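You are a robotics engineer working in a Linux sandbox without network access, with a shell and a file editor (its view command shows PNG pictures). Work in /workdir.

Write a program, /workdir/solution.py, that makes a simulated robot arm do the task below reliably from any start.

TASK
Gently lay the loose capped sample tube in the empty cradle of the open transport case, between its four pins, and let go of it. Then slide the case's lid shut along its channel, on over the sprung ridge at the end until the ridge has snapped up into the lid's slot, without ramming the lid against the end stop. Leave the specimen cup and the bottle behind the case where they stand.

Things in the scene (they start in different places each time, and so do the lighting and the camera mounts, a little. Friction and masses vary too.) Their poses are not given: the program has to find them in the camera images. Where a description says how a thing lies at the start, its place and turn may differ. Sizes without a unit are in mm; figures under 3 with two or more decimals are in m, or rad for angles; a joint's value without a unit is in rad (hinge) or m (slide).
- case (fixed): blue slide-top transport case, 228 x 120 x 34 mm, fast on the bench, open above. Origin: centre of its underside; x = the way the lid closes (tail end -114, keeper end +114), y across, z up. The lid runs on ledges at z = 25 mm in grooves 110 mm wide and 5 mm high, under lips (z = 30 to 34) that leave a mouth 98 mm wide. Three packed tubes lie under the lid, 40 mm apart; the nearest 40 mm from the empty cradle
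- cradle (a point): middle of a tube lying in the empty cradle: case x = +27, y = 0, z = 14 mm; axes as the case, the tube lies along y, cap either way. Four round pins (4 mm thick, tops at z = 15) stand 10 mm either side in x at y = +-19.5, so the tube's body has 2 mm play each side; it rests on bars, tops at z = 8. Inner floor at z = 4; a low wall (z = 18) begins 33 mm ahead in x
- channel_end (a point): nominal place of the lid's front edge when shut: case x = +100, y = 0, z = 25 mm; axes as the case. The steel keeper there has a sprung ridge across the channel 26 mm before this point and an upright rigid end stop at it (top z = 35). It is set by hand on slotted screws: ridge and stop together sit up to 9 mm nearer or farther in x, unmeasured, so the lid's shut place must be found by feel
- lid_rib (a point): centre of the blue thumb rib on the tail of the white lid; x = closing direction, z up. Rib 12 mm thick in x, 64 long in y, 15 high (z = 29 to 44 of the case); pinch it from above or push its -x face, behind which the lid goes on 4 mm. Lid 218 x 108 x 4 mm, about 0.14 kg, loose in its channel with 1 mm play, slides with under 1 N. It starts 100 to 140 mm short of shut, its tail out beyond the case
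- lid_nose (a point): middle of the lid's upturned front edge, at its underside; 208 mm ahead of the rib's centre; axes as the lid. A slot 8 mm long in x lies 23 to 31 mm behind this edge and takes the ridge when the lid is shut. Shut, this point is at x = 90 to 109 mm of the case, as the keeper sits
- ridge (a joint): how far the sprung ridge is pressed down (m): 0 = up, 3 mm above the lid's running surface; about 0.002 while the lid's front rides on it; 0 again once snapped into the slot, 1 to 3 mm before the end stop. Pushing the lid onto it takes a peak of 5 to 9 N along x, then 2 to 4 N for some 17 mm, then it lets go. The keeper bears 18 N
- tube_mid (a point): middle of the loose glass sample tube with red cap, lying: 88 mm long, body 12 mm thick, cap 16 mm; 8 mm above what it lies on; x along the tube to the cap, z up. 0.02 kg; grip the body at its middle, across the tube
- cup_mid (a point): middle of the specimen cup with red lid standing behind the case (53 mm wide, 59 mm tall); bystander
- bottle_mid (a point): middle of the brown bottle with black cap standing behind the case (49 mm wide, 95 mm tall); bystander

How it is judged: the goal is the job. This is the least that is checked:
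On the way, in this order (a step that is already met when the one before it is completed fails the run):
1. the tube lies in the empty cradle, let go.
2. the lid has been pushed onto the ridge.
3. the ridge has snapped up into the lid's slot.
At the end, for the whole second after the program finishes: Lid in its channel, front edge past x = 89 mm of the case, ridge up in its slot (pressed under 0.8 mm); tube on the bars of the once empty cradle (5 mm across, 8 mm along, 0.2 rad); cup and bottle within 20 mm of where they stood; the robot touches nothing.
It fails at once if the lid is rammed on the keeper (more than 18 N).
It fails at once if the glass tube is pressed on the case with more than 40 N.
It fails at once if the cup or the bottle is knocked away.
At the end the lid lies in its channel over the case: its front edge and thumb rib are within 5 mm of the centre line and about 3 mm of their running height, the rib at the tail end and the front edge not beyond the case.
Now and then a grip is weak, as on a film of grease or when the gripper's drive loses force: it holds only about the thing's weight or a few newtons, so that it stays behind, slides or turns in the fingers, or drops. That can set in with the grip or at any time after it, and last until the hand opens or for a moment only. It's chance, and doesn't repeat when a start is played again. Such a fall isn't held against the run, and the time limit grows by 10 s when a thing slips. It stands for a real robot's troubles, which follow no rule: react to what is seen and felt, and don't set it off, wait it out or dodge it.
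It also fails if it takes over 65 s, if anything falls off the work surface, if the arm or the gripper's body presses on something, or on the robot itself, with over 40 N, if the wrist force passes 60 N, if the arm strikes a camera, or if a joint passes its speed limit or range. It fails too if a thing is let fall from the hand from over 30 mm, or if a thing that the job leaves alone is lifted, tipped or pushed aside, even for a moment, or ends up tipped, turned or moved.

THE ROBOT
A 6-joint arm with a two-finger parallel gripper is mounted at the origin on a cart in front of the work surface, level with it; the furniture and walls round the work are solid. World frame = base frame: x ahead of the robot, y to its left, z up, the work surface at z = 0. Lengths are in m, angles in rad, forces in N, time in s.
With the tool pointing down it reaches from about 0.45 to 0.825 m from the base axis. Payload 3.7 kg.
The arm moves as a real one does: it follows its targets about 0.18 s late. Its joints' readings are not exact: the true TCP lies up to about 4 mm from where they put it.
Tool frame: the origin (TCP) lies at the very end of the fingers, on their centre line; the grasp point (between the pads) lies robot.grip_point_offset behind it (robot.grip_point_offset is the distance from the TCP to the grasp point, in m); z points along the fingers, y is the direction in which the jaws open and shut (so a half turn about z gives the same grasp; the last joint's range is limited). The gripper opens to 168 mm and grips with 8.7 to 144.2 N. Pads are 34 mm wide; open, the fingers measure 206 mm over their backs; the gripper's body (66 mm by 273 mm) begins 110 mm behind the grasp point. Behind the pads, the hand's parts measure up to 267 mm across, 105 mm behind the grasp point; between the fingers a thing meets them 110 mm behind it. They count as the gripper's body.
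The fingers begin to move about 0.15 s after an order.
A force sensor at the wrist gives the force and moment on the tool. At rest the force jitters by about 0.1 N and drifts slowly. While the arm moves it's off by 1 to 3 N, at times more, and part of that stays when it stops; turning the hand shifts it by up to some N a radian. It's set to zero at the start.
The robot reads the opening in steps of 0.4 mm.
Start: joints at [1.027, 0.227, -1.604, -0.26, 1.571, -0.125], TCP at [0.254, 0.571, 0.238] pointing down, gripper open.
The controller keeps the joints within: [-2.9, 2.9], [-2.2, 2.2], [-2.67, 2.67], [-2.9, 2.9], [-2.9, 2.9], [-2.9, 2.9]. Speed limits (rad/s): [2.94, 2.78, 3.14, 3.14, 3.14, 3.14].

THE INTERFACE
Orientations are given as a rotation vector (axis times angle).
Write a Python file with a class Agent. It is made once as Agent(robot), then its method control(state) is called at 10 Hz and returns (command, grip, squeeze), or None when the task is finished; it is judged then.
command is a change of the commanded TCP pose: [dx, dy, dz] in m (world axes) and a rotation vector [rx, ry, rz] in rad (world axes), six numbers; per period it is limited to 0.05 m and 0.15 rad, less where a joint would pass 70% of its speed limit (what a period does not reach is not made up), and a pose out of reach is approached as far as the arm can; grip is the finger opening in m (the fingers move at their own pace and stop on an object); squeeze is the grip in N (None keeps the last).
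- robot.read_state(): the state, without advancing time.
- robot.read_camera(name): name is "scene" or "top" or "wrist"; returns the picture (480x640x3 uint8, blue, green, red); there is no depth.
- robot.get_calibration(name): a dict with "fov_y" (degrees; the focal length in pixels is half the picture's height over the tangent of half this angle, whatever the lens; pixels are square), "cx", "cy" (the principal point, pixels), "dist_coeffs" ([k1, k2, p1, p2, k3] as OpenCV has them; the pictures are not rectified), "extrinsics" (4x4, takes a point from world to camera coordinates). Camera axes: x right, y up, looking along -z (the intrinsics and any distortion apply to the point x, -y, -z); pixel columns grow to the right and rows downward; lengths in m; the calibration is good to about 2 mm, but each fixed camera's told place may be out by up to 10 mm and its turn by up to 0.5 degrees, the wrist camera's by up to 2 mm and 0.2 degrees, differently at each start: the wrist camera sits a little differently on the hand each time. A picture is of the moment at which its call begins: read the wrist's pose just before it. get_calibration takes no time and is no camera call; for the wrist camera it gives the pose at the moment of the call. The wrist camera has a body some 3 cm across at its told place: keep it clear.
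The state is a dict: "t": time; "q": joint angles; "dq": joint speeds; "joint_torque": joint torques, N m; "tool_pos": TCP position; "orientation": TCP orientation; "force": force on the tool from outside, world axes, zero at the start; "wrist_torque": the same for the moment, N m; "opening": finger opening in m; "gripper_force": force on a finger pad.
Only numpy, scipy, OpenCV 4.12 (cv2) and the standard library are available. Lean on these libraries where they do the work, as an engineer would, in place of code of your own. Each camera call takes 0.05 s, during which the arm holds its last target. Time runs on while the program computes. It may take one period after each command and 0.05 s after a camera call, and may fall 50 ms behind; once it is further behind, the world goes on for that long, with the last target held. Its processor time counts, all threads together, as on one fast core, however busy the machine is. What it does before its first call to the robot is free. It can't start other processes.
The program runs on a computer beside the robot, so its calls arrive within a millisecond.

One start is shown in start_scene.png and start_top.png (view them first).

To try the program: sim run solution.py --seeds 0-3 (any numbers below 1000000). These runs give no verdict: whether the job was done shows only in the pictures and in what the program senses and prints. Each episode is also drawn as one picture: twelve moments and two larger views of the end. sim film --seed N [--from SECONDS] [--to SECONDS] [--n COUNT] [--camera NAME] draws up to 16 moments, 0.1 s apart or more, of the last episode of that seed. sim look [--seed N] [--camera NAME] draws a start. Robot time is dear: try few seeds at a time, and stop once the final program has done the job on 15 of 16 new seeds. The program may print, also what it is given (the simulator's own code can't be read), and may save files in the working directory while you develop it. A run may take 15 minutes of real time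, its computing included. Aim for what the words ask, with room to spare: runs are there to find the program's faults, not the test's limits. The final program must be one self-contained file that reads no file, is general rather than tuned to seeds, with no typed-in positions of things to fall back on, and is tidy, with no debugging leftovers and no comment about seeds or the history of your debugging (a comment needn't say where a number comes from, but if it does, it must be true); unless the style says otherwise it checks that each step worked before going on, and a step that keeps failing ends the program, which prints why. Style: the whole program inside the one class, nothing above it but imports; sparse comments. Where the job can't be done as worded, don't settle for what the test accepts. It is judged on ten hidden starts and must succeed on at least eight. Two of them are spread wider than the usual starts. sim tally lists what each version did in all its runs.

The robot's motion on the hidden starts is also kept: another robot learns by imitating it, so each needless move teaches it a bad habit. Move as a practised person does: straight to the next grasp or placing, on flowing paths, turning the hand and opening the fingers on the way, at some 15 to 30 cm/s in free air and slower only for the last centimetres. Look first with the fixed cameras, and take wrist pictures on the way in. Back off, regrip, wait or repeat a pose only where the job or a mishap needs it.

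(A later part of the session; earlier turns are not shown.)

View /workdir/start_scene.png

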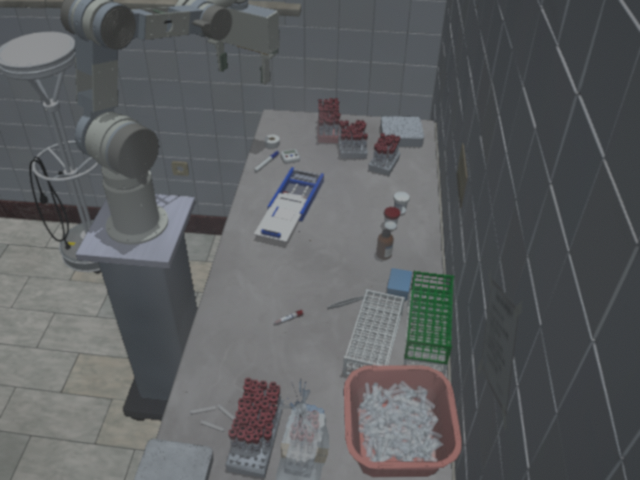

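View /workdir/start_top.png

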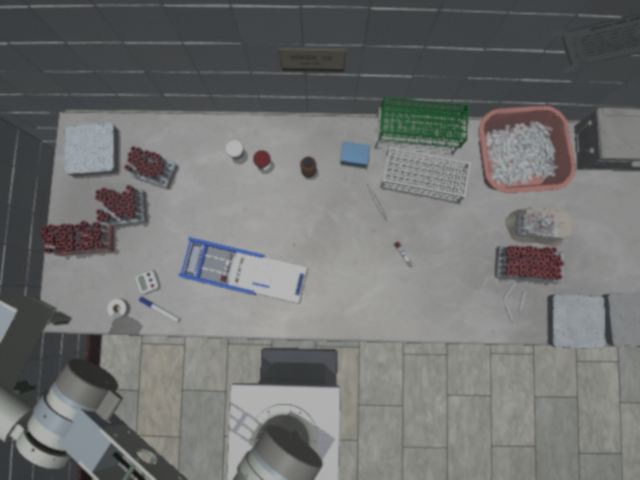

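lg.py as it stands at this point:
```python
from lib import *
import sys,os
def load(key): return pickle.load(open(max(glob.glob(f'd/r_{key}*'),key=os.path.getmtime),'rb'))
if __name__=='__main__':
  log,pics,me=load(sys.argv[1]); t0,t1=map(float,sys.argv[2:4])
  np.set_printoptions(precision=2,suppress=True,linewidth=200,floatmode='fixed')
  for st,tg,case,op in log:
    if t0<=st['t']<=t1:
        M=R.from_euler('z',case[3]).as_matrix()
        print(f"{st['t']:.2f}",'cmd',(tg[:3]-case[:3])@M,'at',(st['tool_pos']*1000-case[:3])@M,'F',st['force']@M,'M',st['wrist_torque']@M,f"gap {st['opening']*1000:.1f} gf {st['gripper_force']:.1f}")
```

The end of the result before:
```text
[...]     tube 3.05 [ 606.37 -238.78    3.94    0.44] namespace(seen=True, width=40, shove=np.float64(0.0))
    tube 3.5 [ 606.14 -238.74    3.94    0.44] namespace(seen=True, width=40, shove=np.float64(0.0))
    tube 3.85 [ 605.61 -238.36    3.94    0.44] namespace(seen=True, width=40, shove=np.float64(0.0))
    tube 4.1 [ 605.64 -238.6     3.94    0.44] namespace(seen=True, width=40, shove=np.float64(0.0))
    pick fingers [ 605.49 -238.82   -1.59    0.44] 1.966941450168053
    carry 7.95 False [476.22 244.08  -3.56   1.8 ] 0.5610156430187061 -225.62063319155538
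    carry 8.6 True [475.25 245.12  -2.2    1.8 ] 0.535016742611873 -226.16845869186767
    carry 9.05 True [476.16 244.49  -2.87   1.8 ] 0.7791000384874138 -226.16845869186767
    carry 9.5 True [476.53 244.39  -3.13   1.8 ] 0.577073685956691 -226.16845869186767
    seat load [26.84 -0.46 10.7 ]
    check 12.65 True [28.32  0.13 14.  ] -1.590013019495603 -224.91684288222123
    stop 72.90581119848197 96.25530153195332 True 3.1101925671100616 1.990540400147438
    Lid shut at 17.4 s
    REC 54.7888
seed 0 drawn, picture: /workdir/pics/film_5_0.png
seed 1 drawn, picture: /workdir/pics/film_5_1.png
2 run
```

```bash
cd /workdir; python3 lg.py 54.7888 3.6 30 | cut -c1-130 | tail -150
```

View /workdir/pics/film_5_1.png

```text
3.65 cmd [-498.37  -17.21   89.02] at [-452.03  -19.65  133.79] F [-0.29  1.46 -2.12] M [ 0.06  0.06 -0.00] gap 40.4 gf 0.0
3.75 cmd [-499.35  -17.15   64.23] at [-471.34  -19.15  123.99] F [-0.15 -1.03  1.80] M [0.00 0.03 0.02] gap 40.0 gf 0.0
3.85 cmd [-499.29  -16.98   46.35] at [-488.57  -18.53  107.01] F [-1.59 -0.05  0.86] M [-0.02  0.23  0.01] gap 40.0 gf 0.0
4.00 cmd [-499.24  -16.83   34.31] at [-498.30  -15.67   73.64] F [ 0.08  1.77 -3.19] M [0.07 0.05 0.01] gap 40.0 gf 0.0
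4.10 cmd [-499.36  -16.75   25.64] at [-499.86  -16.06   58.82] F [ 0.14  1.21 -0.35] M [-0.01  0.01 -0.00] gap 40.0 gf 0.0
4.25 cmd [-499.41  -16.72   19.40] at [-499.75  -15.85   40.55] F [-0.33  1.49 -1.56] M [ 0.04 -0.05  0.00] gap 40.0 gf 0.0
4.35 cmd [-499.43  -16.71   14.91] at [-500.29  -16.47   33.24] F [0.11 0.83 0.38] M [-0.02 -0.01  0.01] gap 40.0 gf 0.0
4.45 cmd [-499.32  -16.69   11.68] at [-500.41  -16.83   26.42] F [-0.25  1.18  0.36] M [-0.00 -0.00 -0.01] gap 40.0 gf 0.0
4.55 cmd [-499.24  -16.67    9.35] at [-499.80  -16.79   20.09] F [ 0.31 -0.04  0.15] M [ 0.00 -0.03  0.01] gap 40.0 gf 0.0
4.65 cmd [-499.22  -16.64    7.67] at [-499.31  -16.85   15.49] F [-0.55  0.63  0.02] M [ 0.01 -0.03 -0.00] gap 40.0 gf 0.0
4.75 cmd [-499.25  -16.59    6.46] at [-499.11  -17.02   12.49] F [0.41 0.51 0.19] M [-0.00 -0.02  0.02] gap 40.0 gf 0.0
4.85 cmd [-499.31  -16.52    5.59] at [-499.05  -17.12   10.40] F [0.03 0.42 0.47] M [-0.01 -0.02 -0.00] gap 40.0 gf 0.0
4.95 cmd [-499.38  -16.45    4.97] at [-499.03  -17.11    8.80] F [-0.38  1.19 -0.08] M [-0.00 -0.01 -0.00] gap 40.0 gf 0.0
5.05 cmd [-499.47  -16.37    4.37] at [-498.98  -17.06    7.56] F [0.18 1.23 0.14] M [-0.02 -0.02  0.00] gap 40.0 gf 0.0
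5.15 cmd [-499.56  -16.30    3.77] at [-498.95  -17.02    6.65] F [0.22 0.74 0.64] M [-0.02 -0.02  0.00] gap 40.0 gf 0.0
5.25 cmd [-499.66  -16.24    3.17] at [-498.93  -17.00    5.94] F [ 0.66  0.89 -0.01] M [-0.00 -0.03  0.01] gap 40.0 gf 0.0
5.35 cmd [-499.76  -16.18    2.57] at [-498.91  -16.98    5.28] F [0.11 0.97 0.33] M [-0.01 -0.01  0.01] gap 40.0 gf 0.0
5.45 cmd [-499.87  -16.13    1.97] at [-498.89  -16.96    4.61] F [-0.00  1.07  0.29] M [-0.02 -0.02  0.00] gap 40.0 gf 0.0
5.55 cmd [-499.97  -16.08    1.37] at [-498.95  -16.89    3.95] F [0.12 0.69 0.34] M [-0.01 -0.03 -0.01] gap 40.0 gf 0.0
5.65 cmd [-500.05  -16.06    0.77] at [-499.18  -16.71    3.31] F [ 0.25  1.15 -0.16] M [ 0.00 -0.01 -0.01] gap 40.0 gf 0.0
5.75 cmd [-500.08  -16.08    0.17] at [-499.40  -16.53    2.67] F [0.52 0.92 0.20] M [-0.01 -0.02 -0.01] gap 40.0 gf 0.0
5.85 cmd [-500.08  -16.08    1.73] at [-499.54  -16.42    2.03] F [0.41 1.47 1.91] M [ 0.05 -0.21 -0.02] gap 40.0 gf 1.4
5.95 cmd [-500.08  -16.08    3.23] at [-499.63  -16.51    1.97] F [10.64 13.96 23.90] M [ 3.84 -3.67  0.27] gap 40.0 gf 11.9
6.05 cmd [-500.08  -16.08    3.23] at [-499.61  -16.49    2.02] F [5.97 7.02 9.67] M [ 1.82 -1.94  0.11] gap 40.0 gf 4.7
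6.15 cmd [-500.08  -16.08    3.23] at [-499.52  -16.30    2.34] F [ 0.46  1.10 -0.08] M [-0.02 -0.02 -0.00] gap 40.0 gf 0.0
6.25 cmd [-500.08  -16.08    3.23] at [-499.54  -16.23    3.06] F [0.63 1.21 0.32] M [ 0.00 -0.02  0.01] gap 36.7 gf 0.0
6.35 cmd [-500.08  -16.08    3.23] at [-499.62  -16.29    3.64] F [ 0.27  1.51 -0.31] M [-0.01 -0.01 -0.00] gap 23.2 gf 0.0
6.45 cmd [-500.08  -16.08    8.23] at [-499.61  -16.29    3.82] F [ 0.43  1.24 -0.11] M [-0.03 -0.02  0.01] gap 11.6 gf 15.0
6.55 cmd [-500.08  -16.08   18.23] at [-499.45  -16.10    3.88] F [ 0.69  0.91 -0.55] M [-0.01 -0.01  0.01] gap 11.6 gf 15.0
6.65 cmd [-500.08  -16.08   33.23] at [-498.99  -15.58    5.79] F [ 0.01  0.86 -1.31] M [-0.01 -0.00  0.00] gap 11.6 gf 15.0
6.75 cmd [-500.08  -16.08   53.23] at [-498.64  -15.19   12.32] F [ 0.07  0.75 -1.58] M [ 0.01 -0.03  0.01] gap 11.6 gf 15.0
6.85 cmd [-500.08  -16.08   78.23] at [-498.99  -15.59   24.80] F [ 0.80  0.89 -2.29] M [-0.02  0.00  0.01] gap 11.6 gf 15.0
6.95 cmd [-482.81  -15.55   97.01] at [-499.35  -15.99   42.03] F [ 0.99  2.67 -0.91] M [-0.01 -0.02  0.01] gap 11.6 gf 15.0
7.05 cmd [-455.72  -14.72  103.90] at [-499.18  -16.11   63.41] F [-1.97 -0.34 -0.95] M [-0.02  0.22 -0.00] gap 11.6 gf 15.0
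7.15 cmd [-428.03  -13.88  107.93] at [-492.48  -16.53   85.49] F [-0.82  0.78  1.71] M [0.01 0.35 0.01] gap 11.6 gf 15.0
7.25 cmd [-400.17  -13.03  110.61] at [-474.07  -16.83  100.88] F [-1.98  1.20  1.14] M [0.01 0.18 0.00] gap 11.6 gf 15.0
7.35 cmd [-372.25  -12.18  112.47] at [-448.25  -16.27  108.47] F [-0.87  3.06  1.11] M [ 0.02  0.02 -0.02] gap 11.6 gf 15.0
7.45 cmd [-344.29  -11.32  113.77] at [-420.23  -15.11  112.00] F [0.08 0.36 1.85] M [ 0.02 -0.03 -0.01] gap 11.6 gf 15.0
7.55 cmd [-316.32  -10.47  114.64] at [-392.26  -14.26  114.39] F [-1.17  2.13  0.13] M [ 0.00 -0.02 -0.00] gap 11.6 gf 15.0
7.65 cmd [-288.34   -9.62  115.20] at [-364.30  -13.47  116.12] F [-1.07  2.22  0.23] M [ 0.01 -0.01 -0.01] gap 11.6 gf 15.0
7.75 cmd [-260.35   -8.76  115.48] at [-336.30  -12.69  117.30] F [-1.54  2.21  1.51] M [ 0.01 -0.01 -0.00] gap 11.6 gf 15.0
7.85 cmd [-232.36   -7.91  115.55] at [-308.29  -11.90  118.06] F [ 1.52  2.18 -0.22] M [ 0.01 -0.02 -0.01] gap 11.6 gf 15.0
7.95 cmd [-204.38   -7.06  115.36] at [-280.27  -11.12  118.52] F [ 0.12 -0.51  1.04] M [ 0.01 -0.01 -0.01] gap 11.6 gf 15.0
8.10 cmd [-176.40   -6.20  114.84] at [-242.78  -10.09  119.01] F [1.00 2.05 0.65] M [ 0.02 -0.07 -0.01] gap 11.6 gf 15.0
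8.20 cmd [-148.42   -5.35  113.92] at [-221.26   -9.34  118.70] F [ 0.72  0.72 -1.17] M [ 0.01  0.12 -0.00] gap 11.6 gf 15.0
8.30 cmd [-120.47   -4.50  112.49] at [-195.74   -8.51  118.10] F [1.46 1.97 0.84] M [0.02 0.05 0.00] gap 11.6 gf 15.0
8.40 cmd [-92.57  -3.65 110.41] at [-168.19   -7.93  117.60] F [-0.40  0.22  0.73] M [ 0.01  0.00 -0.00] gap 11.6 gf 15.0
8.50 cmd [-64.74  -2.80 107.44] at [-140.22   -7.29  116.65] F [ 0.20  1.07 -0.81] M [ 0.02 -0.01  0.00] gap 11.6 gf 15.0
8.60 cmd [-37.83  -2.34 102.34] at [-113.52   -7.35  114.16] F [ 2.13  1.75 -1.03] M [ 0.02 -0.02 -0.00] gap 11.6 gf 15.0
8.75 cmd [-10.33  -1.36  96.15] at [-76.04  -5.77 110.80] F [0.43 0.69 0.00] M [ 0.01 -0.06 -0.01] gap 11.6 gf 15.0
8.85 cmd [15.31 -0.50 84.98] at [-54.54  -4.49 107.58] F [-1.96  1.31  0.28] M [ 0.03  0.11 -0.00] gap 11.6 gf 15.0
8.95 cmd [26.80 -0.10 68.14] at [-29.33  -4.26 103.41] F [ 0.33  2.08 -0.05] M [0.03 0.02 0.00] gap 11.6 gf 15.0
9.05 cmd [27.40  0.38 53.36] at [-2.71 -3.17 96.30] F [ 1.49 -0.14  0.68] M [ 0.01 -0.21  0.01] gap 11.6 gf 15.0
9.20 cmd [27.16  0.15 42.30] at [21.78 -0.81 77.05] F [ 2.71  1.07 -0.13] M [ 0.10 -0.29  0.00] gap 11.6 gf 15.0
9.30 cmd [27.06  0.06 34.33] at [26.41 -1.70 66.07] F [1.69 0.34 0.46] M [ 0.00 -0.12  0.00] gap 11.6 gf 15.0
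9.40 cmd [27.03  0.02 28.60] at [27.00 -1.80 54.07] F [ 0.93  1.59 -1.37] M [ 0.01 -0.01  0.01] gap 11.6 gf 15.0
9.50 cmd [27.08  0.15 24.66] at [27.13 -1.07 43.85] F [ 0.29  1.43 -1.20] M [0.02 0.00 0.00] gap 11.6 gf 15.0
9.65 cmd [27.03  0.13 21.64] at [27.05 -0.60 33.40] F [-0.28  1.22 -0.72] M [ 0.03 -0.01 -0.01] gap 11.6 gf 15.0
9.75 cmd [26.99  0.25 19.46] at [27.14 -1.01 29.70] F [0.43 1.35 0.74] M [-0.00 -0.01 -0.00] gap 11.6 gf 15.0
9.85 cmd [26.94  0.42 17.89] at [27.26 -1.04 26.16] F [0.08 1.36 0.17] M [ 0.01 -0.01 -0.01] gap 11.6 gf 15.0
9.95 cmd [26.89  0.55 16.76] at [27.29 -0.54 22.80] F [ 0.11  1.39 -0.80] M [0.02 0.00 0.01] gap 11.6 gf 15.0
10.05 cmd [26.83  0.62 15.95] at [27.29 -0.17 20.41] F [0.29 0.52 0.31] M [ 0.01  0.01 -0.00] gap 11.6 gf 15.0
10.15 cmd [26.78  0.66 15.35] at [27.27 -0.02 18.88] F [0.05 0.94 0.41] M [ 0.01  0.00 -0.01] gap 11.6 gf 15.0
10.25 cmd [26.72  0.66 14.75] at [27.26  0.06 17.83] F [ 0.01  1.03 -0.11] M [ 0.01 -0.01 -0.00] gap 11.6 gf 15.0
10.35 cmd [26.67  0.65 14.15] at [27.25  0.14 17.01] F [-0.10  1.21  0.09] M [-0.00  0.01 -0.01] gap 11.6 gf 15.0
10.45 cmd [26.62  0.62 13.55] at [27.24  0.20 16.32] F [0.35 0.98 0.47] M [ 0.00 -0.00  0.00] gap 11.6 gf 15.0
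10.55 cmd [26.58  0.58 12.95] at [27.23  0.24 15.65] F [ 0.26  0.99 -0.16] M [ 0.00  0.00 -0.00] gap 11.6 gf 15.0
10.65 cmd [26.53  0.53 12.35] at [27.23  0.28 14.97] F [ 0.29  1.01 -0.16] M [ 0.02 -0.01 -0.01] gap 11.6 gf 15.0
10.75 cmd [26.48  0.47 11.75] at [27.23  0.29 14.32] F [ 0.24  0.93 -0.23] M [ 0.01 -0.01  0.00] gap 11.6 gf 15.0
10.85 cmd [26.44  0.42 11.15] at [27.23  0.28 13.69] F [0.59 1.07 0.13] M [-0.00 -0.01  0.00] gap 11.6 gf 15.0
10.95 cmd [26.39  0.36 10.55] at [27.22  0.27 13.07] F [0.48 0.85 0.08] M [-0.00 -0.00 -0.01] gap 11.6 gf 15.0
11.05 cmd [26.37  0.32  9.95] at [27.09  0.22 12.44] F [0.51 1.06 0.00] M [ 0.01  0.00 -0.00] gap 11.6 gf 15.0
11.15 cmd [26.36  0.28  9.35] at [26.91  0.15 11.83] F [ 0.17  0.94 -0.59] M [ 0.02 -0.01  0.00] gap 11.6 gf 15.0
11.25 cmd [26.39  0.25  8.75] at [26.79  0.11 11.20] F [ 0.09  1.11 -0.13] M [ 0.01 -0.01 -0.01] gap 11.6 gf 15.0
11.35 cmd [26.39  0.25 10.57] at [26.80 -0.20 10.87] F [0.07 3.21 9.03] M [ 0.90  0.06 -0.01] gap 11.6 gf 15.0
11.45 cmd [26.39  0.25 10.57] at [26.84 -0.46 10.70] F [-0.04  2.73 11.34] M [ 0.71  0.00 -0.01] gap 11.6 gf 15.0
11.55 cmd [26.39  0.25 10.57] at [26.83 -0.42 10.78] F [0.41 0.76 6.40] M [ 0.08 -0.10 -0.02] gap 11.6 gf 15.0
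11.65 cmd [26.39  0.25 10.57] at [26.75  0.05 10.71] F [-0.17  1.13  0.07] M [ 0.00 -0.01 -0.00] gap 13.8 gf 0.0
11.75 cmd [26.39  0.25 15.57] at [26.71  0.30 10.73] F [ 0.12  1.17 -0.17] M [ 0.01  0.00 -0.00] gap 15.7 gf 0.0
11.85 cmd [26.39  0.25 25.57] at [26.68  0.52 10.96] F [-0.18  1.44 -0.05] M [-0.01 -0.00 -0.02] gap 16.1 gf 0.0
11.95 cmd [26.39  0.25 40.57] at [26.50  1.46 12.83] F [-0.22  0.98 -0.92] M [ 0.00  0.01 -0.00] gap 16.1 gf 0.0
12.05 cmd [26.39  0.25 60.57] at [26.42  1.72 19.59] F [-0.16  0.64 -1.57] M [0.01 0.00 0.00] gap 16.1 gf 0.0
12.15 cmd [ 9.13  0.23 75.31] at [26.50  1.13 31.87] F [ 0.36  0.88 -1.76] M [-0.01 -0.01 -0.02] gap 16.1 gf 0.0
12.25 cmd [-18.41   0.21  80.19] at [25.84  0.51 48.49] F [ 2.79  1.31 -0.21] M [ 0.01 -0.23 -0.02] gap 16.1 gf 0.0
12.35 cmd [-46.31   0.18  82.51] at [17.86 -0.97 66.16] F [ 2.64  0.83 -0.16] M [ 0.06 -0.33  0.00] gap 19.4 gf 0.0
12.45 cmd [-74.29   0.15  83.65] at [-1.20 -3.23 79.03] F [2.25 0.31 2.42] M [ 0.00 -0.18  0.01] gap 29.9 gf 0.0
12.55 cmd [-102.28    0.12   84.08] at [-27.14  -3.26  84.22] F [0.71 0.09 2.50] M [ 0.02 -0.06 -0.00] gap 31.8 gf 0.0
12.65 cmd [-129.77    0.10   83.46] at [-54.93  -2.85  86.03] F [0.25 0.91 1.43] M [ 0.03 -0.02  0.01] gap 31.8 gf 0.0
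12.80 cmd [-157.35    0.07   80.96] at [-92.51  -2.50  87.07] F [-0.49  1.04  0.34] M [0.02 0.05 0.01] gap 32.2 gf 0.0
12.90 cmd [-184.57    0.04   75.33] at [-113.74   -2.07   86.58] F [ 1.48 -1.01  0.11] M [ 0.04 -0.15  0.00] gap 32.2 gf 0.0
13.00 cmd [-203.45    0.02   67.76] at [-138.84   -2.46   85.74] F [-0.41  1.81  2.00] M [ 0.03 -0.06 -0.02] gap 32.2 gf 0.0
13.15 cmd [-215.26    0.01   59.15] at [-174.75   -1.84   80.27] F [0.18 1.41 1.10] M [ 0.03  0.14 -0.00] gap 32.2 gf 0.0
13.25 cmd [-221.56    0.00   50.75] at [-191.59   -1.55   75.07] F [ 0.86 -0.49  1.23] M [0.01 0.05 0.01] gap 32.2 gf 0.0
13.35 cmd [-223.33    0.00   43.42] at [-205.76   -1.40   67.50] F [-1.18  0.57  0.22] M [0.02 0.12 0.00] gap 32.2 gf 0.0
13.45 cmd [-224.61    0.00   38.15] at [-215.44   -1.13   58.26] F [-1.76  1.96  0.37] M [0.00 0.12 0.00] gap 32.2 gf 0.0
13.55 cmd [-225.37    0.00   35.00] at [-220.26   -0.78   49.57] F [0.05 1.08 0.10] M [0.00 0.07 0.00] gap 32.2 gf 0.0
13.65 cmd [-221.37    0.00   35.00] at [-222.16   -0.23   42.63] F [-0.01  0.61 -1.02] M [0.00 0.00 0.01] gap 32.2 gf 0.0
13.75 cmd [-213.37   -0.00   35.00] at [-223.11   -0.14   38.30] F [-0.44  0.65 -0.41] M [-0.00  0.05  0.01] gap 32.2 gf 0.0
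13.85 cmd [-201.37    0.00   35.00] at [-222.25   -0.08   36.51] F [-0.47  0.96 -1.23] M [0.02 0.11 0.01] gap 32.2 gf 0.0
13.95 cmd [-186.37    0.00   35.00] at [-217.34   -0.34   36.23] F [-0.52  1.65 -0.12] M [-0.00  0.13 -0.00] gap 32.2 gf 0.0
14.05 cmd [-171.37   -0.00   35.00] at [-207.84   -0.43   36.06] F [-2.15  1.19  1.11] M [ 0.01  0.24 -0.00] gap 32.2 gf 0.2
14.15 cmd [-156.37    0.00   35.00] at [-194.76   -0.59   36.13] F [-0.95  0.11  0.61] M [ 0.01  0.13 -0.01] gap 32.2 gf 0.2
14.25 cmd [-147.29    0.00   35.00] at [-180.06   -0.69   36.19] F [-1.08  1.66  1.99] M [ 0.00  0.07 -0.01] gap 32.2 gf 0.1
14.35 cmd [-141.84    0.00   35.00] at [-165.41   -0.68   36.14] F [0.53 1.32 0.55] M [ 0.01 -0.03 -0.01] gap 32.2 gf 0.1
14.45 cmd [-138.57    0.00   35.00] at [-153.51   -0.57   36.04] F [ 2.31  2.00 -0.37] M [ 0.00 -0.08  0.01] gap 32.2 gf 0.1
14.55 cmd [-136.07    0.00   35.00] at [-145.77   -0.47   35.96] F [ 1.24  1.38 -0.14] M [ 0.01 -0.04  0.01] gap 32.2 gf 0.1
14.65 cmd [-133.57    0.00   35.00] at [-141.20   -0.40   35.89] F [0.07 1.28 0.28] M [ 0.00  0.01 -0.00] gap 32.2 gf 0.1
14.75 cmd [-131.07    0.00   35.00] at [-138.19   -0.36   35.88] F [-0.31  0.95 -0.23] M [0.02 0.05 0.01] gap 32.2 gf 0.1
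14.85 cmd [-128.57    0.00   35.00] at [-135.58   -0.35   35.88] F [0.27 1.17 0.51] M [0.01 0.06 0.01] gap 32.2 gf 0.1
14.95 cmd [-126.07    0.00   35.00] at [-132.93   -0.34   35.88] F [-0.24  1.72 -0.30] M [ 0.01  0.05 -0.01] gap 32.2 gf 0.1
15.05 cmd [-123.57    0.00   35.00] at [-130.23   -0.33   35.89] F [ 0.18  1.44 -0.14] M [ 0.01  0.04 -0.00] gap 32.2 gf 0.1
15.15 cmd [-121.07   -0.00   35.00] at [-127.58   -0.33   35.89] F [-0.64  1.65 -0.14] M [ 0.00  0.04 -0.01] gap 32.2 gf 0.1
15.25 cmd [-118.57   -0.00   35.00] at [-125.01   -0.31   35.89] F [ 0.17  1.06 -1.00] M [-0.02  0.19 -0.02] gap 32.2 gf 0.8
15.35 cmd [-116.07    0.00   35.00] at [-123.25   -0.21   35.90] F [-5.86  0.83 -0.36] M [-0.01  1.55 -0.02] gap 32.2 gf 2.9
15.45 cmd [-113.57    0.00   35.00] at [-121.48   -0.13   35.92] F [-4.47  1.56 -0.40] M [ 0.01  1.09 -0.01] gap 32.2 gf 1.9
15.55 cmd [-111.07    0.00   35.00] at [-118.07   -0.17   35.92] F [-2.50  1.53 -0.51] M [-0.01  0.79 -0.01] gap 32.2 gf 1.5
15.65 cmd [-109.05    0.00   35.00] at [-115.23   -0.13   35.92] F [-2.80  1.54 -0.11] M [ 0.00  0.83 -0.02] gap 32.2 gf 1.5
15.75 cmd [-107.83    0.00   35.00] at [-112.59   -0.07   35.93] F [-2.19  1.29  0.39] M [-0.03  0.86 -0.01] gap 32.2 gf 1.6
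15.85 cmd [-107.11    0.00   35.00] at [-110.20   -0.15   36.03] F [-2.39  1.52 -0.06] M [ 0.00  0.74 -0.01] gap 32.2 gf 1.4
15.95 cmd [-106.51    0.00   35.00] at [-108.46   -0.40   36.24] F [-2.62  1.45 -0.00] M [0.03 0.72 0.01] gap 32.2 gf 1.4
16.05 cmd [-105.91    0.00   35.00] at [-107.38   -0.52   36.27] F [-2.50  1.75 -0.04] M [0.02 0.71 0.02] gap 32.2 gf 1.3
16.15 cmd [-105.31    0.00   35.00] at [-106.67   -0.43   36.10] F [-2.73  1.37 -0.06] M [ 0.02  0.72 -0.00] gap 32.2 gf 1.3
16.25 cmd [-104.71    0.00   35.00] at [-106.06   -0.40   36.00] F [-2.58  1.60  0.35] M [ 0.02  0.77 -0.01] gap 32.2 gf 1.4
16.35 cmd [-104.11    0.00   35.00] at [-105.45   -0.43   36.00] F [-2.78  1.58  0.45] M [ 0.01  0.75 -0.00] gap 32.2 gf 1.4
16.45 cmd [-103.51    0.00   35.00] at [-104.82   -0.43   36.00] F [-2.72  1.19  0.64] M [ 0.00  0.77 -0.00] gap 32.2 gf 1.4
16.55 cmd [-102.91   -0.00   35.00] at [-104.13   -0.44   36.00] F [-1.57  1.53  0.70] M [-0.00  0.49 -0.01] gap 32.2 gf 0.8
16.65 cmd [-102.31   -0.00   35.00] at [-102.87   -0.34   35.88] F [0.55 1.37 0.16] M [ 0.00 -0.03 -0.00] gap 32.2 gf 0.0
16.75 cmd [-101.71   -0.00   35.00] at [-102.21   -0.26   35.81] F [0.42 1.68 0.42] M [ 0.00 -0.00 -0.01] gap 32.2 gf 0.0
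16.85 cmd [-101.11   -0.00   35.00] at [-101.70   -0.30   35.84] F [-0.53  1.39 -0.35] M [-0.01  0.25 -0.01] gap 32.2 gf 0.5
16.95 cmd [-104.43    0.00   39.20] at [-101.66   -0.32   35.87] F [-1.87  1.67 -0.31] M [ 0.00  0.52 -0.02] gap 32.2 gf 1.0
17.05 cmd [-106.56   -0.00   49.56] at [-101.64   -0.11   35.79] F [-2.74  0.72  1.22] M [-0.15  0.78 -0.03] gap 32.2 gf 1.4
17.15 cmd [-107.74    0.00   65.12] at [-101.92    1.01   36.76] F [ 1.42  0.79 -1.54] M [ 0.01 -0.08  0.01] gap 32.2 gf 0.0
17.25 cmd [-108.05   -0.00   76.68] at [-103.81    1.49   43.12] F [ 0.13  1.59 -2.28] M [ 0.01  0.00 -0.00] gap 32.2 gf 0.0
17.35 cmd [-108.11   -0.00   85.00] at [-105.80    0.54   55.65] F [-0.58  1.25 -1.88] M [ 0.00  0.02 -0.01] gap 32.2 gf 0.0
17.45 cmd [-108.11   -0.00   85.00] at [-106.92   -0.97   69.80] F [0.41 1.06 1.58] M [-0.01  0.00  0.01] gap 32.2 gf 0.0
```

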